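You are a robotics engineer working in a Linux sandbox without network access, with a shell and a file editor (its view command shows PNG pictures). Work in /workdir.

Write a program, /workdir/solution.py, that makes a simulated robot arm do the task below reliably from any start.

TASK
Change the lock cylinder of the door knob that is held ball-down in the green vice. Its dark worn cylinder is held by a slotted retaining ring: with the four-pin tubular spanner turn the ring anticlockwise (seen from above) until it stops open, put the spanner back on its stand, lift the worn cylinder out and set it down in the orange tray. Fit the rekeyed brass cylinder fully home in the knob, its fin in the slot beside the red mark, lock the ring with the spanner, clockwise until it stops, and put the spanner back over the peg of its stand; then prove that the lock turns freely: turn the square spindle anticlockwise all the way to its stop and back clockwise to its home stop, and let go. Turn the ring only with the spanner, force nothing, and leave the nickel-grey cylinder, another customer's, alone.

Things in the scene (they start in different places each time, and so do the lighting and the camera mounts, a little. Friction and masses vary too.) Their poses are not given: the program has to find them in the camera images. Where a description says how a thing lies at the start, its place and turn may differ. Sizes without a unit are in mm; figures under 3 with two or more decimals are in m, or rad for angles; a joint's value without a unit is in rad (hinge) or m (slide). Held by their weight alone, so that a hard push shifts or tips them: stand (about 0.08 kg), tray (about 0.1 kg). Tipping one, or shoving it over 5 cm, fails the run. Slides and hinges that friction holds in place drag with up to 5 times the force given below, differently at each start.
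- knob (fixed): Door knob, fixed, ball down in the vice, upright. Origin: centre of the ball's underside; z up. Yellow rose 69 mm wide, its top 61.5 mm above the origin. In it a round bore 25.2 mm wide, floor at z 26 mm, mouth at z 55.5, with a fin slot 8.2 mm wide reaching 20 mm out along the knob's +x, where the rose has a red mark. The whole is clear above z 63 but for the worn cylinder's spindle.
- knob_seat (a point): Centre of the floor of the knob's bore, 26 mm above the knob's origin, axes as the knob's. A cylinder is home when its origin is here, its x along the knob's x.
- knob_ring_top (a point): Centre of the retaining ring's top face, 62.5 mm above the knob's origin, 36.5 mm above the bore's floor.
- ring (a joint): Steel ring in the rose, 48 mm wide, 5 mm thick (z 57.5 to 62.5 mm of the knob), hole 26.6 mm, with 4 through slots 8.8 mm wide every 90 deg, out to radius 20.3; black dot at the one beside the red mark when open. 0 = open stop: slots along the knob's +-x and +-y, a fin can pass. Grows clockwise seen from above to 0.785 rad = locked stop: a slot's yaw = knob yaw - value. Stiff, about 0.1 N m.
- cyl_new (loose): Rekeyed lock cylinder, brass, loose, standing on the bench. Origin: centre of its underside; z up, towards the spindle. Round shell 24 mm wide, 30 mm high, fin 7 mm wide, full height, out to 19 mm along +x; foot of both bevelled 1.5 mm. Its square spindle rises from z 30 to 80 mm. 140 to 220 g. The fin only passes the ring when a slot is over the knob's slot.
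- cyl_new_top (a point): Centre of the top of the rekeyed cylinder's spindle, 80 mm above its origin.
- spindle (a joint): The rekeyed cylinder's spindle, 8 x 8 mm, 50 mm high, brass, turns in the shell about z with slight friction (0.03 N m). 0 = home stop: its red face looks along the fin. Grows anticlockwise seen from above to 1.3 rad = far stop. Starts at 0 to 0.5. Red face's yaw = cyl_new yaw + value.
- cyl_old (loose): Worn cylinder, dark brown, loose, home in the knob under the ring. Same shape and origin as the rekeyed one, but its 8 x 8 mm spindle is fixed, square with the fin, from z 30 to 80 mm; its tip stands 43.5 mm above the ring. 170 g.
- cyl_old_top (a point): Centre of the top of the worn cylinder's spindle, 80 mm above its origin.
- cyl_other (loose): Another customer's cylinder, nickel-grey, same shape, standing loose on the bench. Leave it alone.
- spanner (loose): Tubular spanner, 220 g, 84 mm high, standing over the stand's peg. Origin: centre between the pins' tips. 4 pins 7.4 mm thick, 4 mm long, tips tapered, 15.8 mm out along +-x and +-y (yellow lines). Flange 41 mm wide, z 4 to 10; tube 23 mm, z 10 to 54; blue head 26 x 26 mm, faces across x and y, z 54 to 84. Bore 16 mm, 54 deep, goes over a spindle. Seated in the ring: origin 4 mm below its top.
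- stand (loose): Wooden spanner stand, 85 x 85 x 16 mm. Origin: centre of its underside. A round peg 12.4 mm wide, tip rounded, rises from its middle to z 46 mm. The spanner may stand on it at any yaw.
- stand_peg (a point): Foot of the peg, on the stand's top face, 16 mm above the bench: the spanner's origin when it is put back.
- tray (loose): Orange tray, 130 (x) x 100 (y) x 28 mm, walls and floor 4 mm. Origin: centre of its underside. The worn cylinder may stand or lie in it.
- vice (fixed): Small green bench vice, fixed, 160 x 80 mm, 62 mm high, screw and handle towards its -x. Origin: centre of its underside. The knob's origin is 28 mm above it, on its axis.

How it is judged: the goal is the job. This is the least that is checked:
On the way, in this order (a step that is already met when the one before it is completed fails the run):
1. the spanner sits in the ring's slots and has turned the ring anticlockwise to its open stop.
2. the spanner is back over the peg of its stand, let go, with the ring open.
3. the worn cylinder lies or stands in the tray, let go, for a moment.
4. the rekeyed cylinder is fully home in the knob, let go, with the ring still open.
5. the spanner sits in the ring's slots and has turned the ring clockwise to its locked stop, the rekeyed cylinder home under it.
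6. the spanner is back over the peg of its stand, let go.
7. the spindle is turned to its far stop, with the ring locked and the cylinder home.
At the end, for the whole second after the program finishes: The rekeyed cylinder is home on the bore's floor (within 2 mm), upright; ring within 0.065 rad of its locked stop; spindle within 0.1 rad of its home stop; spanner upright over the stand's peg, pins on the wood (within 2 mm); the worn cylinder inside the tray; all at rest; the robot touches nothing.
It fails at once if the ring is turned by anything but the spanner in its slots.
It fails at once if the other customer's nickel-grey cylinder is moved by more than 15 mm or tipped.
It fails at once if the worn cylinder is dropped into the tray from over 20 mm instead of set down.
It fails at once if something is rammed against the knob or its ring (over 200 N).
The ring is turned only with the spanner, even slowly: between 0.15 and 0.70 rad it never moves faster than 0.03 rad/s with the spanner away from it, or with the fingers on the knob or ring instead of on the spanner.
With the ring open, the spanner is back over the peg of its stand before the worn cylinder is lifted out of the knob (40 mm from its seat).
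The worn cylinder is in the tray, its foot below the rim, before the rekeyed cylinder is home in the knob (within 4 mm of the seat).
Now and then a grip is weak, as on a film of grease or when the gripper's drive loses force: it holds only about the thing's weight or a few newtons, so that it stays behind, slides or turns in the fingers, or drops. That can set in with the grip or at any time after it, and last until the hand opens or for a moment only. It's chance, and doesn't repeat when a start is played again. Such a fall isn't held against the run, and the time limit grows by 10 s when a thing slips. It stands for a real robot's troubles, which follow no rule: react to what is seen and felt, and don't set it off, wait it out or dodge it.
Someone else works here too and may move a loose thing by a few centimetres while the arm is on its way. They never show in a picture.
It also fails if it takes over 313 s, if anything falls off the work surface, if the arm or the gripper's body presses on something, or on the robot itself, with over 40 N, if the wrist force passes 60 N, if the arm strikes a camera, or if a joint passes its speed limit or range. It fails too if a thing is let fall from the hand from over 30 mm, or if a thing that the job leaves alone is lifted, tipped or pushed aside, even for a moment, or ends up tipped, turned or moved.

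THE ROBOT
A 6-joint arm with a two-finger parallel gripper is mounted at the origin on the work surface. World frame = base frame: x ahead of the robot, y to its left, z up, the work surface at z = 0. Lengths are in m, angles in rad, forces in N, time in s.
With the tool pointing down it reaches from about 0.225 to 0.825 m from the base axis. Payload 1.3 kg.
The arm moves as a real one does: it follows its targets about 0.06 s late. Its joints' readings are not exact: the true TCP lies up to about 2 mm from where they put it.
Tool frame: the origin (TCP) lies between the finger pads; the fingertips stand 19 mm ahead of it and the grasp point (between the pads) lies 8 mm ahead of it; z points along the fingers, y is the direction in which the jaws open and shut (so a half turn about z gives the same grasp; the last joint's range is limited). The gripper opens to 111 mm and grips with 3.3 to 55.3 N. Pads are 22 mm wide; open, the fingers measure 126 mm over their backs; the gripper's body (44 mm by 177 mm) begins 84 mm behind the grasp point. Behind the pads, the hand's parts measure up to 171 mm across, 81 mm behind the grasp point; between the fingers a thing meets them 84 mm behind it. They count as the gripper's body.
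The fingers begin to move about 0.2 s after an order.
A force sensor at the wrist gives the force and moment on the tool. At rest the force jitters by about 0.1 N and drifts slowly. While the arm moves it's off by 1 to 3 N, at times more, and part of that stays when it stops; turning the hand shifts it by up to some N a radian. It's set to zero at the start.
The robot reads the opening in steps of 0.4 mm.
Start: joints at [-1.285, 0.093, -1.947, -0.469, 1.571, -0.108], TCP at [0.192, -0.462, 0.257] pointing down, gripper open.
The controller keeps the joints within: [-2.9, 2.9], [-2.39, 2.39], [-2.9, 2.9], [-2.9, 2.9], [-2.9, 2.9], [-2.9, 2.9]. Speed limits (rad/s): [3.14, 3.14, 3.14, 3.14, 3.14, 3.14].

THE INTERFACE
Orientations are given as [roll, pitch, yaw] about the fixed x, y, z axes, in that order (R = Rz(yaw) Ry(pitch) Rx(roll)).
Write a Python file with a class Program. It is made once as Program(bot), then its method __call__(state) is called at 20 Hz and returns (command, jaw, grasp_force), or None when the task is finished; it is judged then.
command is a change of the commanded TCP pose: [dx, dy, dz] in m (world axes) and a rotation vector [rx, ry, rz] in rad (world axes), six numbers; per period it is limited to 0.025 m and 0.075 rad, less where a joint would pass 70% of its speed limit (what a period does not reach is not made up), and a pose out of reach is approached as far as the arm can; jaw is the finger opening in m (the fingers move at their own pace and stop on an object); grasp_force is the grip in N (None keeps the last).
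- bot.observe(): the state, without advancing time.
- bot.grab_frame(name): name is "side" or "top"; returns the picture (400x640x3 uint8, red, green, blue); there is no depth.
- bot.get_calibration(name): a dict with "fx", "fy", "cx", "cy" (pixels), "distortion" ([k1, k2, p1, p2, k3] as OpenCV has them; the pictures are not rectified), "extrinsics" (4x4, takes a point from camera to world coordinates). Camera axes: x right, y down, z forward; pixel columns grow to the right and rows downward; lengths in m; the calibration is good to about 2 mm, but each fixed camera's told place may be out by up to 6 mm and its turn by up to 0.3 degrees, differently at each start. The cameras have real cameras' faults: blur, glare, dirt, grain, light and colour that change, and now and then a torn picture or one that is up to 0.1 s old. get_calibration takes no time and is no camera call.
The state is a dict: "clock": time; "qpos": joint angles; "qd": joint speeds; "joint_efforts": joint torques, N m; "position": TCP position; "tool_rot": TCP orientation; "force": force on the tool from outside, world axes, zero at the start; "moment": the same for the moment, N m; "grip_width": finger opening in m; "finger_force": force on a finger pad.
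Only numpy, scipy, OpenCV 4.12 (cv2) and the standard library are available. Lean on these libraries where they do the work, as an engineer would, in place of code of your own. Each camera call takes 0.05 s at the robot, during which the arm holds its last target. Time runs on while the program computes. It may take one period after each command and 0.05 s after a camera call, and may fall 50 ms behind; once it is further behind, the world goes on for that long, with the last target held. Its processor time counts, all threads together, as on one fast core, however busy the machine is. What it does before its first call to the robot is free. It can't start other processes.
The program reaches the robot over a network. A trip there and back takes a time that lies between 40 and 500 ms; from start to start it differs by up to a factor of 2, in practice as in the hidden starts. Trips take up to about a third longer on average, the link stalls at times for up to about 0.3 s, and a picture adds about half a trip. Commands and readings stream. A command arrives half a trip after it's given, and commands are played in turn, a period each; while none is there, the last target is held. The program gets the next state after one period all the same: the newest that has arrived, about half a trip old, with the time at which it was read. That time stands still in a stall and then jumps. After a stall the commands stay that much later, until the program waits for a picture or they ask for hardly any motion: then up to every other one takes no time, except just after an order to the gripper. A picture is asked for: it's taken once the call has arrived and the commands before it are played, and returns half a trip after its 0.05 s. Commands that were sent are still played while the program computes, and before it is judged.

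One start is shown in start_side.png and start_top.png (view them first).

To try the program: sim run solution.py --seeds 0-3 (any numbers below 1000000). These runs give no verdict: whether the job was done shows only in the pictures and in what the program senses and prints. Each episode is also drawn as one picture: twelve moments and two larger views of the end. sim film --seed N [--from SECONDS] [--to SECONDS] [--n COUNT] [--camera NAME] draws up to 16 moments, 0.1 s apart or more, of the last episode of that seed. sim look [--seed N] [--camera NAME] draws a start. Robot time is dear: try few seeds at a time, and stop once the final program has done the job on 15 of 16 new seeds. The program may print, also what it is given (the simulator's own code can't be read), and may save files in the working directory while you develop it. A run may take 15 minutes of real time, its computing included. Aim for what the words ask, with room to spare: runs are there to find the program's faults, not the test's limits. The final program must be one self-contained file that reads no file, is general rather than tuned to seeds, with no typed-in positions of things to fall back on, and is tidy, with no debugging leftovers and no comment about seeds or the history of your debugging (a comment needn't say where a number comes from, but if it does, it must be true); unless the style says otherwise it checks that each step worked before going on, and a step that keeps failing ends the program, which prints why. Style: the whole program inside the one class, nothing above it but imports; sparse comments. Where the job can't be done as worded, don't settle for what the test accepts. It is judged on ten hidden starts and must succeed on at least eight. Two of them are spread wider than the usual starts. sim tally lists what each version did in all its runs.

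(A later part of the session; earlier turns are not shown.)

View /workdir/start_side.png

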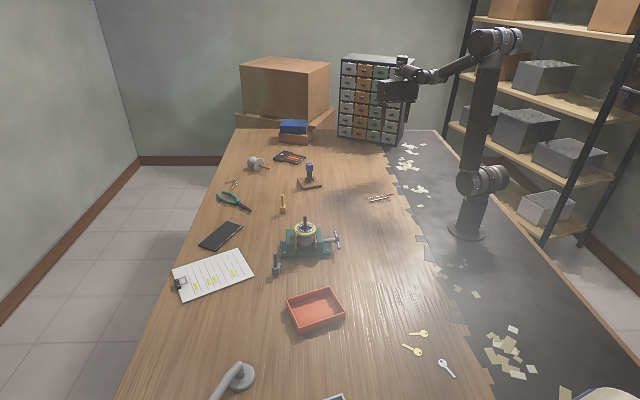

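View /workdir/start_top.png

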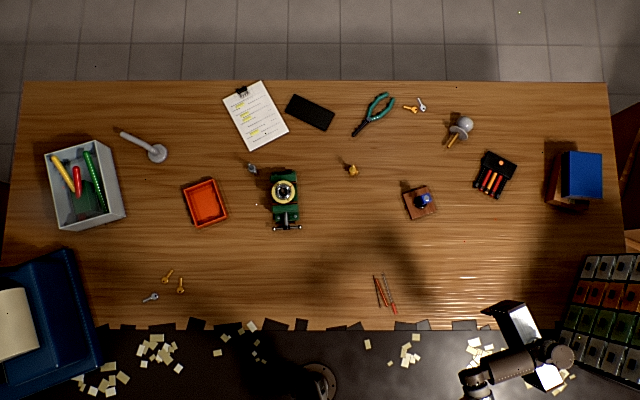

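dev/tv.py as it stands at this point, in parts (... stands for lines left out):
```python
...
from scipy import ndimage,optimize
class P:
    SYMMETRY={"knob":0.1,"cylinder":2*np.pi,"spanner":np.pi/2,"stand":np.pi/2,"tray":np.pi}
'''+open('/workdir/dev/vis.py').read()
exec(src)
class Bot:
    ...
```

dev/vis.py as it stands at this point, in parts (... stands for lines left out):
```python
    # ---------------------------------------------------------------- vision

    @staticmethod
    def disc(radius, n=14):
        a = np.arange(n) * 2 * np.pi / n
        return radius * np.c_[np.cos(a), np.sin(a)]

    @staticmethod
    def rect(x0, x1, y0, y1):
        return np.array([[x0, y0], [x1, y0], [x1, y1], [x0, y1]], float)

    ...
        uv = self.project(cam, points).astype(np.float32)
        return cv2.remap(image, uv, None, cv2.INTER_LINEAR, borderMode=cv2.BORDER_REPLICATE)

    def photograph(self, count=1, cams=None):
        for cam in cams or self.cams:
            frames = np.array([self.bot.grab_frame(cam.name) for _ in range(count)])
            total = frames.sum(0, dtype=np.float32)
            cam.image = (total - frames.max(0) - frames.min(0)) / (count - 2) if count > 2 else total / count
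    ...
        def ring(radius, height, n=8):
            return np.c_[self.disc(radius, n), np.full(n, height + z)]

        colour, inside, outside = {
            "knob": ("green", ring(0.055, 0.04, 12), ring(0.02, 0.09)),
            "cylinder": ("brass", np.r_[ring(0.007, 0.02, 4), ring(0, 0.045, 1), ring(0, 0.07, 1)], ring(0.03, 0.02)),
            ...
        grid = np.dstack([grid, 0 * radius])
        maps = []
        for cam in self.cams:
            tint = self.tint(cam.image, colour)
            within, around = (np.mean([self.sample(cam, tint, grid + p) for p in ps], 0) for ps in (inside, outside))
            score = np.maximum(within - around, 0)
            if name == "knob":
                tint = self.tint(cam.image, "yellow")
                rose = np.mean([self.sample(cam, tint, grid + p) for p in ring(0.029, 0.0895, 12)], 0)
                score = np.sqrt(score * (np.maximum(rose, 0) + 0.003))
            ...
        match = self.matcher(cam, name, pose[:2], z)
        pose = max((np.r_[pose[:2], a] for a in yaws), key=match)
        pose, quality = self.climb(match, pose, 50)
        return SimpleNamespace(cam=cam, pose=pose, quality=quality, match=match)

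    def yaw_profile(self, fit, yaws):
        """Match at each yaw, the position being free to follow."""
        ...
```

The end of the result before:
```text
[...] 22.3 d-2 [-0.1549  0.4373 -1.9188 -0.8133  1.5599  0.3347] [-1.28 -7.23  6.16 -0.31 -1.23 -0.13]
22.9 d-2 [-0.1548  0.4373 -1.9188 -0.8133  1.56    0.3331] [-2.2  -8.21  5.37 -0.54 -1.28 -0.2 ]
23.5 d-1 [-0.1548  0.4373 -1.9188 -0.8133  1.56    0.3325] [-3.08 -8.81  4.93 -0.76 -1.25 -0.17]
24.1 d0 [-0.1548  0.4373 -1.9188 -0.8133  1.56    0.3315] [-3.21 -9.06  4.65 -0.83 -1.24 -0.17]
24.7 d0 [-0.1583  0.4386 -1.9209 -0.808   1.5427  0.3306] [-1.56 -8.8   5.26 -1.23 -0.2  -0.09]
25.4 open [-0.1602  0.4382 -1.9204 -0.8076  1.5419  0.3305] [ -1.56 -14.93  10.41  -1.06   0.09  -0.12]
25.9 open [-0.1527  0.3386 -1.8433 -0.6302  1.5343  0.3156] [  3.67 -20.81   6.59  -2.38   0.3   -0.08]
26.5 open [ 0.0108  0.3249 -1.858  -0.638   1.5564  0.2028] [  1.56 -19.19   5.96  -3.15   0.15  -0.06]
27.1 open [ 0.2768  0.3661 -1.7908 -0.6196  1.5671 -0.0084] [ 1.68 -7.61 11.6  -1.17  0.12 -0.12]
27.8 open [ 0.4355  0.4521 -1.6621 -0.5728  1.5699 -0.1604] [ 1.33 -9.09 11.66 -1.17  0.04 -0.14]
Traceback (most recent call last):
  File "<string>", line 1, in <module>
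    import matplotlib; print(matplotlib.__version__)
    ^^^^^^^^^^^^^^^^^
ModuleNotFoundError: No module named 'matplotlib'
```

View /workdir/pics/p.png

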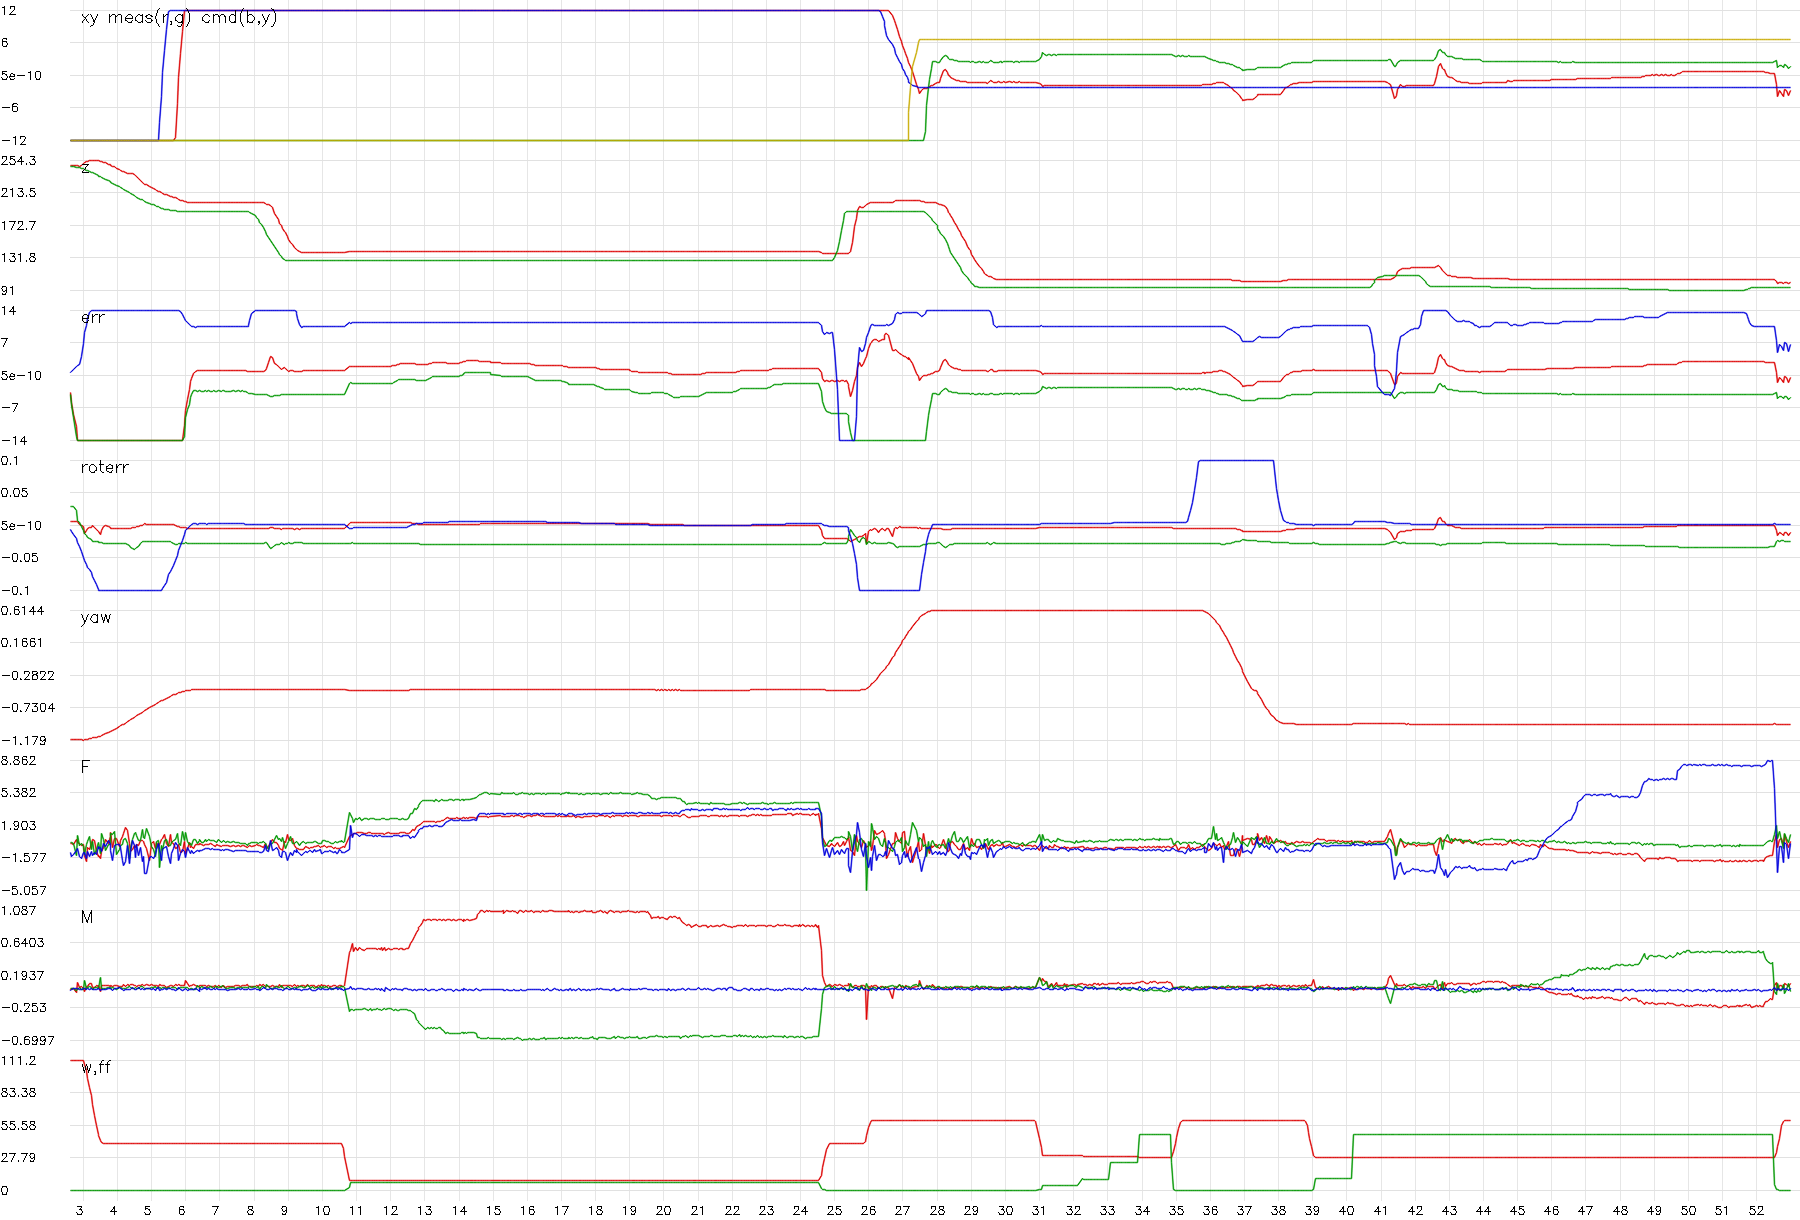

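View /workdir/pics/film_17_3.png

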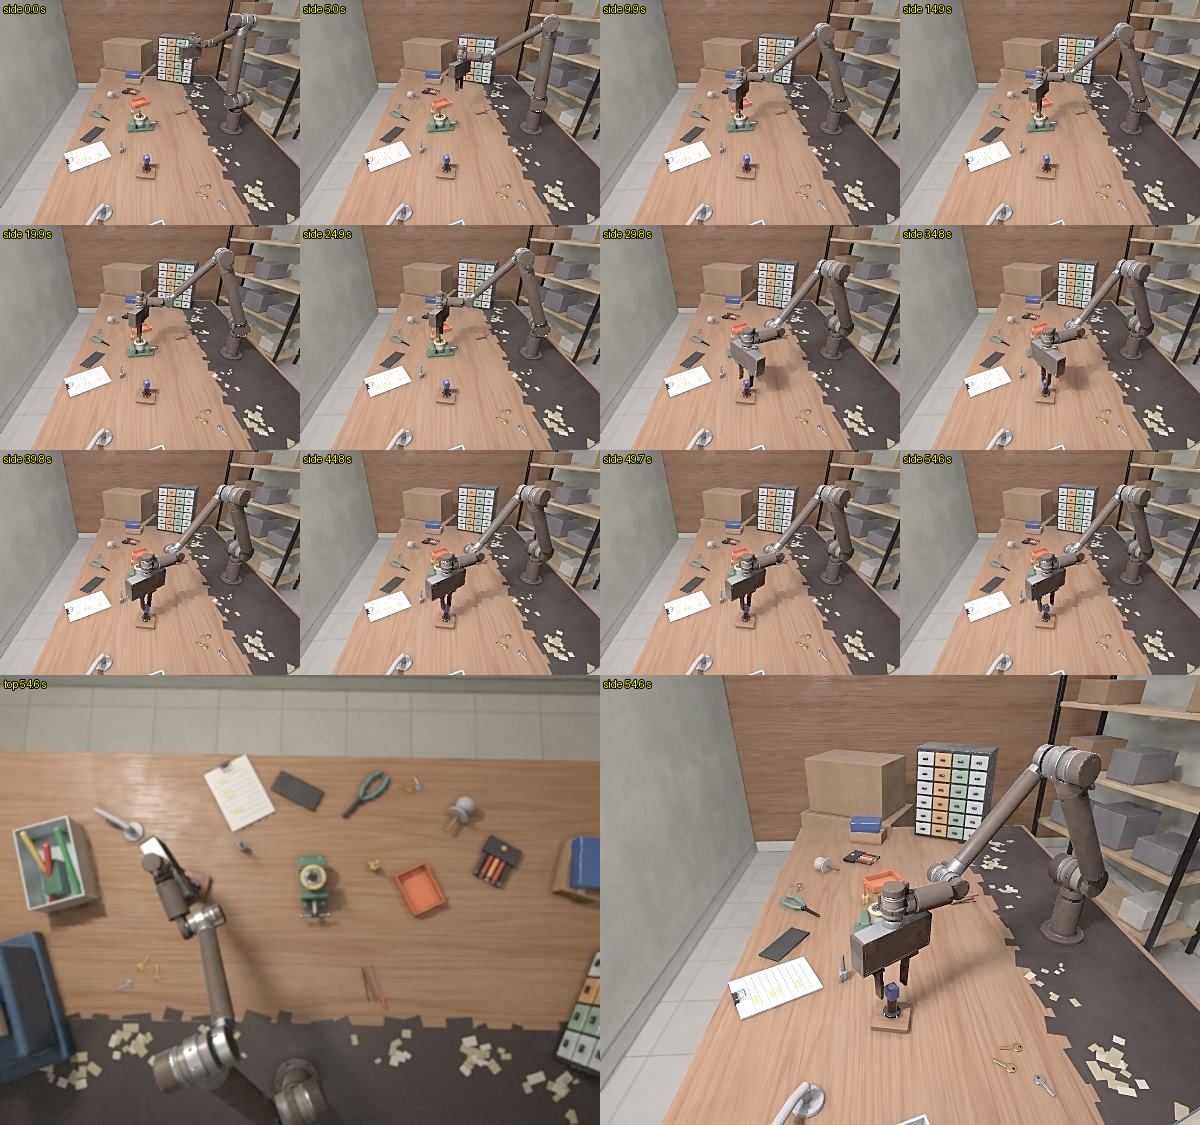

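```bash
cd /workdir; python3 - <<'E'
s=open('dev/vis.py').read()
s=s.replace('''        colour, inside, outside = {''','''        inside, outside = {''')
for c in('green','brass','blue','orange'): s=s.replace(': ("%s", '%c,': (')
s=s.replace('tint = self.tint(cam.image, colour)','tint = self.tint(cam, "green" if name == "knob" else self.COLOUR[name])').replace('self.tint(cam.image, "yellow")','self.tint(cam, "yellow")')
s=s.replace('''    @staticmethod
    def tint(image, colour):
''','''    def tint(self, cam, colour):
        if colour not in cam.tints:
            cam.tints[colour] = self.colour_excess(cam.image, colour)
        return cam.tints[colour]

    @staticmethod
    def colour_excess(image, colour):
''')
s=s.replace('''    def photograph(self, count=1, cams=None):
        for cam in cams or self.cams:
''','''    def photograph(self, count=1):
        for cam in self.cams:
            cam.tints = {}
''')
s=s.replace('''        return SimpleNamespace(cam=cam, pose=pose, quality=quality, match=match)
''','''        model, origin = self.models[name], np.r_[pose[:2], z]
        faces = self.draw(cam, model, origin, self.spin(pose[2]), 0, cam.image.shape[1::-1], 1)
        painted = np.r_[False, model.shading[:, 0] > 0][faces]
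        tint = self.tint(cam, self.COLOUR[name])[painted].sum() / (painted.sum() + 1)
        quality *= np.clip(tint / 0.035, 1 if name in ("knob", "stand") else 0, 1)
        return SimpleNamespace(cam=cam, pose=pose, quality=quality, match=match, pixel=self.project(cam, origin))

    def identify(self, name, z=0.0, near=None):
        """The best sighting of a thing in the current pictures."""
        places = self.candidates(name, z, near)
        sightings = []
        for xy in places[:1] if name == "knob" else places + ([] if near is None else [near[:2]]):
            fits = [self.fit(cam, name, xy, z) for cam in self.cams]
            best = max(fits, key=lambda f: f.quality)
            apart = 0.012 if best.cam.marks else 0.035
            fits = [f for f in fits if f is best or (f.quality > 0.4 * best.quality
                    and np.linalg.norm(f.pose[:2] - best.pose[:2]) < apart)]
            weights = np.array([(f.quality ** 2 + 1e-6) * np.array([1, 1 if f.cam.name == "top" else 0.25]) for f in fits])
            xy = np.average([f.pose[:2] for f in fits], 0, weights)
            sightings.append(SimpleNamespace(xy=xy, z=z, fits=fits, quality=sum(f.quality for f in fits)))
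        return max(sightings, key=lambda s: s.quality, default=SimpleNamespace(quality=0))

    def best_yaw(self, name, sighting):
        yaws = np.linspace(0, self.SYMMETRY[name], 40, endpoint=False)
        profile = sum(self.yaw_profile(f, yaws) for f in sighting.fits)
        return yaws[ndimage.gaussian_filter1d(profile, 1, mode="wrap").argmax()]

    def correct_cameras(self, sighting, xy):
        """Shift and turn the cameras so that what they saw lies where the hand felt it."""
        for fit in sighting.fits:
            cam = fit.cam
            cam.marks.append((np.r_[xy, sighting.z], fit.pixel))
            points, pixels = map(np.array, zip(*cam.marks))

            def misfit(v):
                cam.eye = cam.told[:3, 3] + 0.0035 * v[:3]
                cam.rot = Rotation.from_rotvec(0.003 * v[3:]).as_matrix() @ cam.told[:3, :3]
                return np.r_[(self.project(cam, points) - pixels).ravel() / 0.4, v]

            misfit(optimize.least_squares(misfit, np.zeros(6)).x)
''')
open('dev/vis.py','w').write(s)
E
cat > dev/head.py <<'E'
from collections import deque
from types import SimpleNamespace

import cv2
import numpy as np
from scipy import ndimage, optimize
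from scipy.spatial.transform import Rotation


class Program:
    """Changes the lock cylinder: the cameras find things roughly, the hand makes sure by touch."""

    QUARTER = np.pi / 2
    SYMMETRY = {"knob": 0.1, "cylinder": 2 * np.pi, "spanner": QUARTER, "stand": QUARTER, "tray": np.pi}
    COLOUR = {"knob": "yellow", "cylinder": "brass", "spanner": "blue", "stand": "orange", "tray": "orange"}
    CONVINCING = {"knob": 2.0, "cylinder": 1.8, "spanner": 3.8, "stand": 1.0, "tray": 2.2}

    # Heights above the bench.
    SEAT, RING_TOP, SPINDLE_TOP, STAND_TOP, TRAY_FLOOR = 0.054, 0.0905, 0.134, 0.016, 0.004
    SEATED = RING_TOP - 0.004
    CRUISE = 0.205

    # Side of the square that is gripped, jaw opening, height of the TCP above the thing's origin.
    HEAD = SimpleNamespace(side=0.026, opening=0.056, height=0.074)
    SPINDLE = SimpleNamespace(side=0.008, opening=0.036, height=0.064)

    WRIST_RANGE = 2.65

    class Trouble(Exception):
        """A step did not work and may be tried again."""

    def __init__(self, bot):
        cv2.setNumThreads(1)
        self.bot = bot
        self.models = self.build_models()
        self.cams = [self.make_camera(name) for name in ("top", "side")]
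        self.target = np.array([0.192, -0.462, 0.257, -1.177, 0.0])  # the arm's start: x, y, z, yaw, pitch
        self.jaw, self.grip_force = 0.111, 20.0
        self.readings = deque(maxlen=8)
        self.stale = 0
        self.lag = 0.5
        self.zero = np.zeros(2)
        self.held = None
        self.hang = 0.0
        self.knob = None
        self.places = {}
        self.job = self.run()

    def __call__(self, state):
        if self.readings and state["clock"] <= self.now:
            self.stale += 1
        else:
            self.stale = 0
            self.readings.append(state)
        command = next(self.job, None)
        return None if command is None else (command, self.jaw, self.grip_force)

    # ---------------------------------------------------------------- the job

    def run(self):
        steps = [
            ("find the parts", self.survey),
            ("feel for the knob", self.feel_knob),
            ("open the ring", lambda: self.turn_ring(+1)),
            ("put the spanner back", self.stow_spanner),
            ("take the worn cylinder out", self.remove_worn),
            ("fit the rekeyed cylinder", self.fit_rekeyed),
            ("lock the ring", lambda: self.turn_ring(-1)),
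            ("put the spanner back", self.stow_spanner),
            ("try the lock", self.try_lock),
        ]
        for title, step in steps:
            for _ in range(4):
                try:
                    yield from step()
                    break
                except self.Trouble as trouble:
                    print(f"{self.now:.0f} s, {title}: {trouble}")
            else:
                print(f"Stopped: could not {title}.")
                return
        print(f"Cylinder changed and lock proved after {self.now:.0f} s.")

    def survey(self):
        began = self.now
        self.photograph(3)
        yield from self.pause(0.1)
        trip = ((self.now - began) / 6 - 0.05) / 1.5
        self.lag = float(np.clip(trip + 0.15, 0.25, 0.8))
        self.knob_sighting = self.identify("knob")
        if self.knob_sighting.quality < self.CONVINCING["knob"]:
            raise self.Trouble("the knob is not to be seen")
        mark, self.slot_yaw = self.read_rose(self.knob_sighting.fits)
        self.knob, self.knob_yaw = self.knob_sighting.xy, np.radians(mark.argmax())
        for name, z in (("spanner", self.STAND_TOP), ("cylinder", 0.0), ("tray", 0.0)):
            sighting = self.identify(name, z)
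            if sighting.quality > self.CONVINCING[name]:
                self.places[name] = sighting.xy

    def feel_knob(self):
        yaw = self.handy_yaw(self.knob_yaw, self.knob)
        self.knob = yield from self.centre_on(self.knob, self.SEAT, yaw, self.SPINDLE, play=0.0006)
        self.correct_cameras(self.knob_sighting, self.knob)
        yield from self.let_go(self.SPINDLE)

    def take_spanner(self):
        sighting = yield from self.approach("spanner", self.STAND_TOP)
        yaw = self.handy_yaw(sighting.yaw, sighting.xy)
        self.places["stand"] = yield from self.centre_on(sighting.xy, sighting.z, yaw, self.HEAD)

    def turn_ring(self, direction):
        """Direction +1 opens the ring, -1 locks it."""
        if not self.held:
            yield from self.take_spanner()
        yaw = self.handy_yaw(self.slot_yaw, self.knob)
        yield from self.travel(self.knob, yaw, self.SPINDLE_TOP + 0.012 + self.hang)
        if (yield from self.lower(self.RING_TOP + 0.003 + self.hang)):
            raise self.Trouble("the spanner did not pass over the spindle")
        sweep = yaw + direction * np.array([0.15, -0.25, 0.8, -0.8])
        if not (yield from self.work_in(self.SEATED + 0.0015 + self.hang, sweep)):
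            raise self.Trouble("the pins did not find the slots")
        yield from self.lower(self.SEATED - 0.003 + self.hang, 0.003, 3.0, tare=False)
        stop = self.knob_yaw - (0.785 if direction < 0 else 0) + 0.044 * direction
        ahead = (direction * (stop - self.yaw) + 0.3) % self.QUARTER - 0.3
        reached = yield from self.turn_to_stop(direction, ahead, 0.25, 0.75)
        self.slot_yaw = reached - 0.044 * direction
        yield from self.move(yaw=self.slot_yaw)
        yield from self.settle()

    def stow_spanner(self):
        yield from self.move(z=self.SPINDLE_TOP + 0.012 + self.hang, speed=0.05)
        sighting = yield from self.approach("stand", 0.0)
        peg = sighting.xy
        yield from self.travel(peg, self.target[3], 0.055 + self.hang)
        yield from self.lower(self.STAND_TOP + 0.003 + self.hang, 0.015)
        yield from self.lower(self.STAND_TOP - 0.003 + self.hang, 0.004, 3.0, tare=False)
        self.places["spanner"] = peg
        yield from self.let_go(self.HEAD)

    def remove_worn(self):
        yield from self.reach_for(self.knob, self.SEAT, self.handy_yaw(self.knob_yaw, self.knob), self.SPINDLE)
        yield from self.pinch(self.knob, self.SEAT, self.SPINDLE)
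        yield from self.move(z=self.RING_TOP + 0.025 + self.hang, speed=0.025)
        sighting = yield from self.approach("tray", 0.0)
        yield from self.travel(sighting.xy, self.target[3], 0.035 + self.hang)
        yield from self.lower(self.TRAY_FLOOR + 0.004 + self.hang)
        yield from self.lower(self.TRAY_FLOOR - 0.003 + self.hang, 0.004, 3.0, tare=False)
        yield from self.let_go(self.SPINDLE)

    def fit_rekeyed(self):
        sighting = yield from self.approach("cylinder", 0.0)
        red_face = sighting.yaw + 0.25
        yield from self.centre_on(sighting.xy, 0.0, self.handy_yaw(red_face, sighting.xy), self.SPINDLE)
        quarters = np.round((self.yaw - red_face) / self.QUARTER) * self.QUARTER
        home = self.wrap(self.knob_yaw + quarters + 0.25) - 0.25
        yield from self.move(z=0.11 + self.hang)
        yield from self.travel(self.knob, home + 0.52, 0.105 + self.hang)
        yield from self.lower(self.RING_TOP + 0.003 + self.hang)
        if not (yield from self.work_in(self.RING_TOP - 0.004 + self.hang, [home - 0.2])):
            raise self.Trouble("the fin did not find the ring's slot")
        if not (yield from self.work_in(self.RING_TOP - 0.011 + self.hang, self.target[3] + np.array([-0.1, 0.03]))):
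            raise self.Trouble("the fin did not find the knob's slot")
        yield from self.lower(self.SEAT + 0.003 + self.hang, 0.012, tare=False)
        yield from self.lower(self.SEAT - 0.003 + self.hang, 0.004, tare=False)
        self.spindle_yaw = self.yaw
        yield from self.let_go(self.SPINDLE)

    def try_lock(self):
        yaw = self.handy_yaw(self.spindle_yaw, self.knob)
        yield from self.reach_for(self.knob, self.SEAT, yaw, self.SPINDLE)
        yield from self.pinch(self.knob, self.SEAT, self.SPINDLE)
        turned = (self.yaw - self.knob_yaw + 0.14) % self.QUARTER - 0.14
        yield from self.turn_to_stop(+1, 1.33 - turned, 0.1, 0.25)
        reached = yield from self.turn_to_stop(-1, 1.36, 0.1, 0.25)
        yield from self.move(yaw=reached + 0.02)
        yield from self.let_go(self.SPINDLE)
        yield from self.settle()

    # ---------------------------------------------------------------- handling

    def approach(self, name, z):
        self.photograph()
        sighting = self.identify(name, z, self.places.get(name))
        if sighting.quality < self.CONVINCING[name]:
            raise self.Trouble(f"the {name} is not to be seen")
        if not self.held:
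            sighting.yaw = self.best_yaw(name, sighting)
        yield from self.travel(sighting.xy, self.target[3], self.target[2])
        self.photograph()
        self.identify(name, z, sighting.xy)
        return sighting

E
cat > dev/hand.py <<'E'
    def handy_yaw(self, yaw, xy):
        """The yaw, give or take quarter turns, that is nearest the middle of the wrist's range."""
        bearing = np.arctan2(xy[1], xy[0])
        return bearing + self.wrap(yaw - bearing, self.QUARTER)

    def reach_for(self, xy, z, yaw, square):
        self.jaw = square.opening
        yield from self.travel(xy, yaw, z + 0.112)
        if (yield from self.lower(z + square.height)):
            yield from self.move(z=self.CRUISE)
            raise self.Trouble("the fingers met something on the way down")

    def centre_on(self, xy, z, yaw, square, play=0.0):
        """Pinch a square both ways, which centres it in the hand; ends holding it at about yaw."""
        turn = self.QUARTER * np.sign(yaw - np.arctan2(xy[1], xy[0]))
        yield from self.reach_for(xy, z, yaw - turn, square)
        xy = yield from self.pinch(xy, z, square, play)
        yield from self.open_jaws(square.opening - 0.006)
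        yield from self.move(xy, yaw=self.target[3] + turn)
        yield from self.settle()
        return (yield from self.pinch(xy, z, square, play))

    def pinch(self, xy, z, square, play=0.0):
        """Grip until the pads lie flat and the wrist is not bent aside; returns the corrected xy."""
        way, last_skew = 1, np.inf
        for _ in range(6):
            yield from self.close_jaws()
            if not square.side - 0.002 < self.width < 1.5 * square.side + 0.001:
                break
            skew = np.arcsin(min(self.width / square.side / np.sqrt(2), 1)) - np.pi / 4
            flat = self.width < square.side + 0.0006
            rot = Rotation.from_euler("xyz", self.readings[-1]["tool_rot"]).as_matrix()
            foot = self.position + rot[:, 2] * (square.height - 0.015)
            shift = (foot[:2] - xy) @ rot[:2, 1]
            centred = abs(shift) < 0.0015
            xy = xy + rot[:2, 1] * (shift + (0 if centred else play * np.sign(shift)))
            if flat and centred and self.firm:
                self.held, self.hang = square, self.position[2] - z
                yield from self.move(xy)
                return xy
            yield from self.open_jaws(self.width + 0.008)
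            way, last_skew = (-way if skew > last_skew - 0.02 else way), skew
            yield from self.move(xy, yaw=self.target[3] + (0 if flat else way * skew))
        yield from self.let_go(square)
        raise self.Trouble("the fingers did not get a square grip")

    def close_jaws(self):
        self.jaw, self.grip_force = 0.0, 45.0
        yield from self.pause(self.lag + 0.3)
        yield from self.until(lambda: np.ptp([r["grip_width"] for r in list(self.readings)[-4:]]) < 1e-4
                              and (self.firm or self.width < 0.002), 1.0)

    def open_jaws(self, width):
        self.jaw, self.held = width, None
        yield from self.until(lambda: self.width > width - 0.002, 2.0)

    def let_go(self, square):
        yield from self.open_jaws(square.opening - 0.006)
        yield from self.move(z=max(self.CRUISE, self.target[2] + 0.04))

    def work_in(self, z, sweep):
        """Press down lightly and, while held up, turn through the yaws of sweep. True once down at z."""
        sweep, deadline = list(sweep), self.now + 25
        while self.position[2] > z:
            if not sweep or self.now > deadline:
                return False
            push, _ = self.load()
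            step = np.zeros(5)
            step[2] = np.clip(0.00003 * (push - 4.0), -0.00015, 0.00015)
            if 2.0 < push < 9.0:
                step[3] = np.clip(sweep[0] - self.target[3], -0.006, 0.006)
                if abs(step[3]) < 1e-6:
                    sweep.pop(0)
            yield self.advance(step * (self.stale < 2))
        return True

    def turn_to_stop(self, direction, ahead, rise, most):
        """Turn to a stop expected about ahead rad away, felt as a rise in torque; returns the yaw there."""
        start, drags = self.target[3], []
        while True:
            ordered, turned = direction * (self.target[3] - start), direction * (self.yaw - start)
            torque = -direction * self.load()[1]
            if 0.12 < turned < ahead - 0.1:
                drags.append(torque)
            limit = min(most, np.median(drags) + rise) if len(drags) > 5 else most
            if torque > (limit if turned > ahead - 0.2 else most):
                reached = self.yaw
                yield self.advance(np.array([0, 0, 0, np.clip(reached - self.target[3], -0.07, 0.07), 0]))
                yield from self.settle()
                return reached
            if self.width > self.held.side + 0.0014 or not self.firm:
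                raise self.Trouble("the grip gave way while turning")
            if ordered > ahead + 0.3:
                raise self.Trouble("no stop was felt")
            speed = np.clip(1.5 * (ahead - 0.06 - ordered), 0.05, min(0.45, 0.1 + 3 * ordered))
            yield self.advance(np.array([0, 0, 0, direction * speed * 0.05 * (self.stale < 2), 0]))

    # ---------------------------------------------------------------- senses and motion

    @property
    def now(self):
        return self.readings[-1]["clock"]

    @property
    def position(self):
        return self.readings[-1]["position"]

    @property
    def yaw(self):
        return self.target[3] + self.wrap(self.readings[-1]["tool_rot"][2] - self.target[3])

    @property
    def width(self):
        return self.readings[-1]["grip_width"]

    @property
    def firm(self):
        return self.readings[-1]["finger_force"] > 0.5 * self.grip_force

    def load(self, count=3):
        """Upward force and anticlockwise moment on the tool since the last tare."""
        return np.mean([(r["force"][2], r["moment"][2]) for r in list(self.readings)[-count:]], 0) - self.zero

    def advance(self, step):
        before = Rotation.from_euler("xyz", [np.pi, self.target[4], self.target[3]])
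        self.target = self.target + step
        after = Rotation.from_euler("xyz", [np.pi, self.target[4], self.target[3]])
        return np.r_[step[:3], (after * before.inv()).as_rotvec()]

    def until(self, condition, timeout):
        yield np.zeros(6)
        deadline = self.now + timeout - 0.05
        while self.now < deadline and not condition():
            yield np.zeros(6)

    def pause(self, seconds):
        yield from self.until(lambda: False, seconds)

    def settle(self):
        yield from self.pause(self.lag)
        yield from self.until(lambda: np.ptp([r["qpos"] for r in list(self.readings)[-3:]], axis=0).max() < 8e-4, 1.0)

    def move(self, xy=None, z=None, yaw=None, pitch=None, speed=0.22):
        wanted = [*((None, None) if xy is None else xy), z, yaw, pitch]
        change = np.array([0 if w is None else w - t for w, t in zip(wanted, self.target)], float)
        distance, angle = np.linalg.norm(change[:3]), np.linalg.norm(change[3:])
        seconds = max(distance / speed, 2.2 * np.sqrt(distance), angle / 0.9, 0.2)
        for share in np.diff(np.polyval([-2, 3, 0, 0], np.linspace(0, 1, int(seconds * 20) + 2))):
            yield self.advance(share * change)

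    def travel(self, xy, yaw, z):
        """Go across at the higher of the present and the final height."""
        if z > self.target[2] + 0.001:
            yield from self.move(z=z)
        yield from self.move(xy, yaw=yaw)
        if z < self.target[2] - 0.001:
            yield from self.move(z=z)
        yield from self.settle()

    def lower(self, z, speed=0.02, limit=5.0, tare=True):
        """Go down to z; True if something was touched first."""
        if tare:
            self.zero = self.zero + self.load()
        while self.target[2] > z + 1e-6 and self.load()[0] < limit:
            yield self.advance(np.array([0, 0, -min(speed * 0.05, self.target[2] - z) * (self.stale < 2), 0, 0]))
        if self.load()[0] < limit:
            yield from self.until(lambda: self.load()[0] >= limit, self.lag + 0.1)
        touched = self.load()[0] >= limit
        if touched:
            yield self.advance(np.array([0, 0, np.clip(self.position[2] - 0.0003 - self.target[2], 0, 0.015), 0, 0]))
            yield from self.settle()
        return touched

E
cat > dev/dbg.py <<'E'


_P = Program
import pickle, inspect, traceback
np.set_printoptions(precision=4, suppress=True, linewidth=220)
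def _f(v):
    if isinstance(v, SimpleNamespace):
        if hasattr(v, 'fits'): return 'S(%s z%.3f q%.1f yaw %.2f %s)' % (v.xy, v.z, v.quality, getattr(v,'yaw',9), ' '.join('%s%s q%.1f' % (f.cam.name[0], f.pose, f.quality) for f in v.fits))
        return 'sq%d' % (v.side*1000) if hasattr(v, 'side') else 'none'
    if isinstance(v, (float, np.floating)): return '%.4f' % v
    return str(np.array(v)) if isinstance(v, list) else str(v)
class Program(_P):
    def __init__(s, bot):
        s.D = {'log': [], 'pics': [], 'txt': []}
        super().__init__(bot)
        s.D['cal'] = {n: bot.get_calibration(n) for n in ('top', 'side')}
        s.key = '%.5f' % s.D['cal']['top']['extrinsics'][0][3]; print('KEY', s.key)
        s.fh = open('/workdir/data/r_%s.pk' % s.key, 'wb', buffering=0)
    def put(s, k, v): s.fh.write(pickle.dumps((k, v)))
    def __call__(s, st):
        r = super().__call__(st)
        s.put('log', ('', st, s.target[:4].copy(), s.jaw))
        return r
    def photograph(s, *a):
        super().photograph(*a); s.put('pics', (s.now, [c.image.astype(np.uint8) for c in s.cams]))
    def note(s, n, a, r):
        s.put('txt', '%6.1f %s(%s) -> %s | o%.1f e%s y%.3f w%.1f L%s' % (s.now, n, ' '.join(map(_f, a)), _f(r), (s.position[2]-s.hang)*1000, ((s.position-s.target[:3])*1000).round(1), s.yaw, s.width*1000, s.load().round(2)))
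def _w(n):
    f = getattr(_P, n)
    def g(s, *a, **k):
        try: r = yield from f(s, *a, **k)
        except _P.Trouble as e: s.note(n, a, 'TROUBLE %s' % e); raise
        s.note(n, a, r); return r
    def h(s, *a, **k):
        r = f(s, *a, **k); s.note(n, a, r); return r
    setattr(Program, n, g if inspect.isgeneratorfunction(f) else h)
for _n in 'survey feel_knob turn_ring stow_spanner remove_worn fit_rekeyed try_lock identify best_yaw pinch close_jaws work_in turn_to_stop lower feel_top stand_up draw_out search'.split():
    if hasattr(_P, _n): _w(_n)
E
cat > dev/go.py <<'E'
import sys,re,os,pickle,subprocess
os.chdir('/workdir')
if os.path.exists('dev/head.py'): open('solution.py','w').write(''.join(open('dev/%s.py'%n).read() for n in('head','hand','vis')))
open('dev/run.py','w').write(open('solution.py').read()+open('dev/dbg.py').read()+(open(sys.argv[2]).read() if len(sys.argv)>2 else ''))
t=subprocess.run(['sim','run','dev/run.py','--seeds',sys.argv[1]],capture_output=True,text=True);t=t.stdout+t.stderr
print(re.sub(r'  printed:\n|    KEY.*\n|\(forces smoothed.*?\)','',t))
for s,k in re.findall(r'seed (\d+): .*?KEY ([\d.]+)',t,re.S):
    D={'log':[],'pics':[],'txt':[],'cal':[]};f=open('data/r_%s.pk'%k,'rb')
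    try:
        while 1: a,b=pickle.load(f);D[a].append(b)
    except Exception: pass
    os.remove('data/r_%s.pk'%k);pickle.dump(D,open('data/r%s.pkl'%s,'wb'));open('data/r%s.txt'%s,'w').write('\n'.join(D['txt'])+'\n')
E
sed -i "s/^    def put(s, k, v)/        s.put('cal', s.D['cal'])\n&/" dev/dbg.py
time python3 dev/go.py 3; cat data/r3.txt
```

```text
seed 3: ran (172.74 s, 3.48 s of it while the program computed)
  peaks : {'wrist_N': 13.81, 'joint_speed': 0.44}; upsets: ['tray was moved 25 mm at 79.8 s']
    141 s, lock the ring: the fingers did not get a square grip
    151 s, lock the ring: the fingers did not get a square grip
    161 s, lock the ring: the fingers did not get a square grip
    171 s, lock the ring: the fingers did not get a square grip
    Stopped: could not lock the ring.
seed 3 drawn, picture: /workdir/pics/film_18_3.png
1 run

   2.7 identify(knob) -> S([ 0.5752 -0.0363] z0.000 q7.3 yaw 9.00 t[ 0.5758 -0.0363 -0.0047] q3.8 s[ 0.5745 -0.036   0.1285] q3.4) | o246.9 e[ -1.    4.3 -10.1] y-1.178 w111.2 L[-1.29  0.  ]
   2.7 identify(spanner 0.0160) -> S([0.55   0.3245] z0.016 q11.4 yaw 9.00 t[0.5506 0.324  0.3614] q6.0 s[0.5494 0.3267 0.2886] q5.4) | o246.9 e[ -1.    4.3 -10.1] y-1.178 w111.2 L[-1.29  0.  ]
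   2.7 identify(cylinder 0.0000) -> S([ 0.6239 -0.219 ] z0.000 q5.7 yaw 9.00 t[ 0.6245 -0.218   1.0602] q2.5 s[ 0.6236 -0.2214  1.0963] q3.2) | o246.9 e[ -1.    4.3 -10.1] y-1.178 w111.2 L[-1.29  0.  ]
   2.7 identify(tray 0.0000) -> S([ 0.5709 -0.3772] z0.000 q7.9 yaw 9.00 t[ 0.5707 -0.3766  0.4447] q3.8 s[ 0.571  -0.3792  0.4546] q4.1) | o246.9 e[ -1.    4.3 -10.1] y-1.178 w111.2 L[-1.29  0.  ]
   2.7 survey() -> None | o246.9 e[ -1.    4.3 -10.1] y-1.178 w111.2 L[-1.29  0.  ]
  10.7 lower(0.1180) -> False | o118.4 e[-0.2  0.2  0.4] y1.082 w35.9 L[-0.09  0.  ]
  11.6 close_jaws() -> None | o118.1 e[-0.7  0.9  0.1] y1.083 w7.7 L[ 4.03 -0.  ]
  11.8 pinch([ 0.5752 -0.0363] 0.0540 sq8 0.0006) -> [ 0.5741 -0.0357] | o54.0 e[0.3 0.4 0.1] y1.083 w7.7 L[3.55 0.01]
  15.8 close_jaws() -> None | o54.5 e[0.4 2.9 0.7] y-0.485 w7.7 L[-1.42 -0.02]
  17.6 close_jaws() -> None | o54.2 e[-1.6  1.   0.4] y-0.488 w7.7 L[-1.6  -0.01]
  17.8 pinch([ 0.5741 -0.0357] 0.0540 sq8 0.0006) -> [ 0.5759 -0.0325] | o54.3 e[-1.3  1.   0.6] y-0.488 w7.7 L[-1.69 -0.03]
  19.1 feel_knob() -> None | o69.2 e[  0.1   0.  -71.4] y-0.489 w30.1 L[-1.33 -0.01]
  19.1 identify(spanner 0.0160 [0.55   0.3245]) -> S([0.5506 0.3277] z0.016 q11.2 yaw 9.00 t[0.5507 0.3275 0.3383] q6.0 s[0.5505 0.3289 0.2716] q5.3) | o69.2 e[  0.1   0.  -71.4] y-0.489 w30.1 L[-1.33 -0.01]
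  19.1 best_yaw(spanner S([0.5506 0.3277] z0.016 q11.2 yaw 9.00 t[0.5507 0.3275 0.3383] q6.0 s[0.5505 0.3289 0.2716] q5.3)) -> 0.3142 | o69.2 e[  0.1   0.  -71.4] y-0.489 w30.1 L[-1.33 -0.01]
  22.7 identify(spanner 0.0160 [0.5506 0.3277]) -> S([0.5504 0.3288] z0.016 q5.6 yaw 9.00 s[0.5504 0.3288 0.2812] q5.6) | o141.2 e[-0.5  0.3  0.5] y-0.488 w30.1 L[ 0.22 -0.01]
  30.2 lower(0.0900) -> False | o26.0 e[-0.   0.   0.4] y1.885 w56.0 L[ 0.5  -0.01]
  31.1 close_jaws() -> None | o25.9 e[-0.2  0.2  0.3] y1.884 w25.9 L[ 0.24 -0.01]
  31.4 pinch([0.5506 0.3277] 0.0160 sq26 0.0000) -> [0.5505 0.3277] | o16.0 e[-0.1  0.2  0.3] y1.884 w25.9 L[ 0.32 -0.01]
  35.3 close_jaws() -> None | o16.0 e[-0.2  0.5  0.3] y0.314 w25.9 L[ 0.07 -0.01]
  35.6 pinch([0.5505 0.3277] 0.0160 sq26 0.0000) -> [0.5503 0.3282] | o16.0 e[-0.   0.   0.3] y0.315 w25.9 L[ 0.07 -0.02]
  42.0 lower(0.1678) -> False | o93.7 e[-0.3  0.6  0.2] y0.366 w25.9 L[0.24 0.01]
  44.9 work_in(0.1623 [ 0.5158  0.1158  1.1658 -0.4342]) -> True | o88.0 e[-0.3  0.6  1.3] y0.364 w25.9 L[0.04 0.  ]
  46.3 lower(0.1578 0.0030 3.0000) -> True | o86.6 e[0.2 0.6 0.2] y0.365 w25.9 L[ 9.37 -0.09]
  52.6 turn_to_stop(1 0.7613 0.2500 0.7500) -> 1.1558 | o86.5 e[-0.2  0.8  0.2] y1.153 w25.9 L[12.32 -0.26]
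  53.3 turn_ring(1) -> None | o86.6 e[0.1 0.9 0.2] y1.114 w25.9 L[ 9.65 -0.06]
  54.5 identify(stand 0.0000 [0.5503 0.3282]) -> S([0.5446 0.3247] z0.000 q2.9 yaw 9.00 t[0.5443 0.3241 1.3782] q1.4 s[0.5448 0.3263 1.3704] q1.6) | o130.3 e[ -0.5  -0.2 -15.7] y1.111 w25.9 L[-0.3   0.01]
  58.2 identify(stand 0.0000 [0.5446 0.3247]) -> S([0.5447 0.3233] z0.000 q2.9 yaw 9.00 t[ 0.5442  0.3219 -0.0946] q1.3 s[0.5451 0.3271 1.353 ] q1.6) | o146.8 e[-0.2 -0.   0.8] y1.113 w25.9 L[0.1  0.01]
  63.9 lower(0.0933 0.0150) -> False | o19.2 e[-0.3  0.1  0.2] y1.112 w25.9 L[-0.46 -0.02]
  66.2 lower(0.0873 0.0040 3.0000) -> True | o15.9 e[1.  0.8 0.2] y1.112 w25.9 L[ 8.44 -0.01]
  67.7 stow_spanner() -> None | o67.5 e[ -3.3  -1.5 -63.1] y1.112 w50.2 L[1.06 0.  ]
  74.0 lower(0.1180) -> False | o44.1 e[-0.1  0.3  0.5] y-0.488 w35.9 L[-0.42 -0.01]
  74.9 close_jaws() -> None | o44.0 e[-0.2  0.3  0.4] y-0.489 w7.7 L[ 0.31 -0.01]
  75.1 pinch([ 0.5759 -0.0325] 0.0540 sq8) -> [ 0.5759 -0.0323] | o54.0 e[-0.3  0.2  0.4] y-0.489 w7.7 L[ 0.22 -0.01]
  77.6 identify(tray 0.0000 [ 0.5709 -0.3772]) -> S([ 0.5712 -0.3728] z0.000 q5.3 yaw 9.00 t[ 0.5712 -0.3728  0.4509] q3.7 s[ 0.5714 -0.3734  0.4517] q1.5) | o112.0 e[-0.2  0.3 -3.5] y-0.488 w7.7 L[-2.06 -0.  ]
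  81.2 identify(tray 0.0000 [ 0.5712 -0.3728]) -> S([ 0.5591 -0.3505] z0.000 q6.2 yaw 9.00 t[ 0.5587 -0.3492  0.4465] q2.6 s[ 0.5594 -0.3533  0.4716] q3.5) | o116.2 e[-0.3  0.2  0.7] y-0.491 w7.7 L[-1.69 -0.01]
  86.2 lower(0.0724) -> False | o8.3 e[-0.1  0.5  0.3] y-0.489 w7.7 L[-0.17  0.  ]
  88.8 lower(0.0654 0.0040 3.0000) -> True | o3.7 e[ 1.  -0.3  0.2] y-0.488 w7.7 L[7.47 0.02]
  90.4 remove_worn() -> None | o67.4 e[ -2.6   1.5 -73.2] y-0.489 w30.1 L[0.83 0.01]
  90.4 identify(cylinder 0.0000 [ 0.6239 -0.219 ]) -> S([ 0.6247 -0.2155] z0.000 q5.3 yaw 9.00 t[ 0.6244 -0.2145  1.06  ] q2.4 s[ 0.6249 -0.2182  1.1784] q3.0) | o67.4 e[ -2.6   1.5 -73.2] y-0.489 w30.1 L[0.83 0.01]
  90.4 best_yaw(cylinder S([ 0.6247 -0.2155] z0.000 q5.3 yaw 9.00 t[ 0.6244 -0.2145  1.06  ] q2.4 s[ 0.6249 -0.2182  1.1784] q3.0)) -> 1.0996 | o67.4 e[ -2.6   1.5 -73.2] y-0.489 w30.1 L[0.83 0.01]
  93.2 identify(cylinder 0.0000 [ 0.6247 -0.2155]) -> S([ 0.6247 -0.218 ] z0.000 q2.8 yaw 9.00 s[ 0.6247 -0.218   1.0688] q2.8) | o141.4 e[0.3 1.2 0.8] y-0.487 w30.1 L[1.44 0.01]
 100.3 lower(0.0640) -> False | o0.1 e[-0.1  0.3  0.5] y-1.792 w35.9 L[ 0.08 -0.01]
 101.2 close_jaws() -> None | o-0.2 e[-0.3  0.2  0.2] y-1.791 w7.7 L[-0.63 -0.  ]
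 101.5 pinch([ 0.6247 -0.2155] 0.0000 sq8 0.0000) -> [ 0.6243 -0.2154] | o0.0 e[0.1 0.1 0.2] y-1.791 w7.7 L[-0.6  -0.02]
 105.6 close_jaws() -> None | o-0.3 e[ 0.1  1.2 -0.1] y-0.220 w7.7 L[-0.21 -0.01]
 105.9 pinch([ 0.6243 -0.2154] 0.0000 sq8 0.0000) -> [ 0.6246 -0.2141] | o-0.0 e[-0.1 -0.1 -0.1] y-0.220 w7.7 L[-0.47 -0.01]
 112.5 lower(0.1574) -> False | o93.9 e[  5.2 119.3   0.4] y2.977 w7.7 L[ 0.21 -0.01]
 116.2 work_in(0.1504 [2.4529]) -> True | o86.5 e[  5.  119.3   1.2] y2.977 w7.7 L[ 0.15 -0.  ]
 119.4 work_in(0.1434 [3.0729 3.2029]) -> True | o79.5 e[  5.2 118.9   1.3] y2.976 w7.7 L[ 0.3  -0.01]
 121.8 lower(0.1209 0.0120) -> False | o57.5 e[  5.2 119.3   0.5] y2.977 w7.7 L[0.11 0.  ]
 123.8 lower(0.1149 0.0040) -> False | o51.4 e[  5.2 119.3   0.4] y2.977 w7.7 L[0.05 0.  ]
 125.2 fit_rekeyed() -> None | o83.1 e[  3.6 119.3 -57.9] y2.977 w30.1 L[ 2.82 -0.  ]
 125.2 identify(spanner 0.0160 [0.5446 0.3247]) -> S([0.5472 0.3249] z0.016 q10.8 yaw 9.00 t[0.5476 0.3246 1.1626] q5.6 s[0.5467 0.326  1.1493] q5.2) | o83.1 e[  3.6 119.3 -57.9] y2.977 w30.1 L[ 2.82 -0.  ]
 125.2 best_yaw(spanner S([0.5472 0.3249] z0.016 q10.8 yaw 9.00 t[0.5476 0.3246 1.1626] q5.6 s[0.5467 0.326  1.1493] q5.2)) -> 1.1781 | o83.1 e[  3.6 119.3 -57.9] y2.977 w30.1 L[ 2.82 -0.  ]
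 128.8 identify(spanner 0.0160 [0.5472 0.3249]) -> S([0.5477 0.3246] z0.016 q5.6 yaw 9.00 t[0.5477 0.3246 1.1538] q5.6) | o141.9 e[  4.2 120.4   0.9] y2.985 w30.1 L[1.63 0.01]
 138.0 lower(0.0900) -> False | o26.3 e[  5.  119.3   0.2] y-0.584 w56.0 L[ 0.15 -0.  ]
 139.2 close_jaws() -> None | o26.4 e[  5.1 119.3   0.3] y-0.584 w0.4 L[ 0.26 -0.  ]
 141.0 pinch([0.5472 0.3249] 0.0160 sq26 0.0000) -> TROUBLE the fingers did not get a square grip | o62.6 e[  2.6 117.5 -78.5] y-0.585 w50.2 L[0.76 0.  ]
 141.0 turn_ring(-1) -> TROUBLE the fingers did not get a square grip | o62.6 e[  2.6 117.5 -78.5] y-0.585 w50.2 L[0.76 0.  ]
 141.0 identify(spanner 0.0160 [0.5446 0.3247]) -> S([0.5475 0.3248] z0.016 q5.5 yaw 9.00 t[0.5475 0.3248 1.179 ] q5.5) | o62.6 e[  2.6 117.5 -78.5] y-0.585 w50.2 L[0.76 0.  ]
 141.0 best_yaw(spanner S([0.5475 0.3248] z0.016 q5.5 yaw 9.00 t[0.5475 0.3248 1.179 ] q5.5)) -> 1.2174 | o62.6 e[  2.6 117.5 -78.5] y-0.585 w50.2 L[0.76 0.  ]
 142.9 identify(spanner 0.0160 [0.5475 0.3248]) -> S([0.5474 0.3247] z0.016 q8.0 yaw 9.00 t[0.5475 0.3246 1.1545] q5.5 s[0.5471 0.3271 1.2369] q2.5) | o141.8 e[  5.4 118.9   0.8] y-0.586 w50.2 L[ 0.15 -0.  ]
 148.1 lower(0.0900) -> False | o26.4 e[  5.1 119.3   0.4] y-0.545 w56.0 L[-0.35  0.  ]
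 149.3 close_jaws() -> None | o26.3 e[  5.4 118.8   0.3] y-0.546 w0.4 L[-0.1   0.01]
 150.9 pinch([0.5475 0.3248] 0.0160 sq26 0.0000) -> TROUBLE the fingers did not get a square grip | o76.4 e[  3.4 117.4 -64.6] y-0.547 w50.2 L[0.42 0.  ]
 150.9 turn_ring(-1) -> TROUBLE the fingers did not get a square grip | o76.4 e[  3.4 117.4 -64.6] y-0.547 w50.2 L[0.42 0.  ]
 150.9 identify(spanner 0.0160 [0.5446 0.3247]) -> S([0.5476 0.3246] z0.016 q5.6 yaw 9.00 t[0.5476 0.3246 1.1594] q5.6) | o76.4 e[  3.4 117.4 -64.6] y-0.547 w50.2 L[0.42 0.  ]
 150.9 best_yaw(spanner S([0.5476 0.3246] z0.016 q5.6 yaw 9.00 t[0.5476 0.3246 1.1594] q5.6)) -> 1.1781 | o76.4 e[  3.4 117.4 -64.6] y-0.547 w50.2 L[0.42 0.  ]
 152.7 identify(spanner 0.0160 [0.5476 0.3246]) -> S([0.5476 0.3246] z0.016 q5.5 yaw 9.00 t[0.5476 0.3246 1.1625] q5.5) | o141.5 e[  5.4 119.    0.5] y-0.547 w50.2 L[-0.16  0.  ]
 157.8 lower(0.0900) -> False | o26.2 e[  5.  119.2   0.1] y-0.585 w56.0 L[0.1 0. ]
 159.0 close_jaws() -> None | o26.4 e[  5.1 119.2   0.3] y-0.585 w0.4 L[0.27 0.  ]
 160.6 pinch([0.5476 0.3246] 0.0160 sq26 0.0000) -> TROUBLE the fingers did not get a square grip | o68.5 e[  2.7 117.6 -72.6] y-0.585 w50.2 L[ 0.96 -0.  ]
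 160.6 turn_ring(-1) -> TROUBLE the fingers did not get a square grip | o68.5 e[  2.7 117.6 -72.6] y-0.585 w50.2 L[ 0.96 -0.  ]
 160.6 identify(spanner 0.0160 [0.5446 0.3247]) -> S([0.5475 0.3247] z0.016 q8.0 yaw 9.00 t[0.5476 0.3245 1.1438] q5.5 s[0.5469 0.3272 1.1848] q2.4) | o68.5 e[  2.7 117.6 -72.6] y-0.585 w50.2 L[ 0.96 -0.  ]
 160.6 best_yaw(spanner S([0.5475 0.3247] z0.016 q8.0 yaw 9.00 t[0.5476 0.3245 1.1438] q5.5 s[0.5469 0.3272 1.1848] q2.4)) -> 1.1781 | o68.5 e[  2.7 117.6 -72.6] y-0.585 w50.2 L[ 0.96 -0.  ]
 162.7 identify(spanner 0.0160 [0.5475 0.3247]) -> S([0.5475 0.3248] z0.016 q8.0 yaw 9.00 t[0.5476 0.3247 1.1569] q5.5 s[0.547  0.3268 1.2805] q2.5) | o141.5 e[  5.3 119.2   0.5] y-0.585 w50.2 L[ 0.17 -0.  ]
 168.0 lower(0.0900) -> False | o26.3 e[  5.1 119.1   0.2] y-0.585 w56.0 L[-0.03 -0.  ]
 169.2 close_jaws() -> None | o26.4 e[  5.2 119.1   0.3] y-0.585 w0.4 L[-0.28 -0.01]
 171.1 pinch([0.5475 0.3247] 0.0160 sq26 0.0000) -> TROUBLE the fingers did not get a square grip | o70.5 e[  3.3 117.8 -70.6] y-0.585 w50.2 L[-0.57 -0.01]
 171.1 turn_ring(-1) -> TROUBLE the fingers did not get a square grip | o70.5 e[  3.3 117.8 -70.6] y-0.585 w50.2 L[-0.57 -0.01]

real	6m9.392s
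user	0m0.835s
sys	0m0.096s
```

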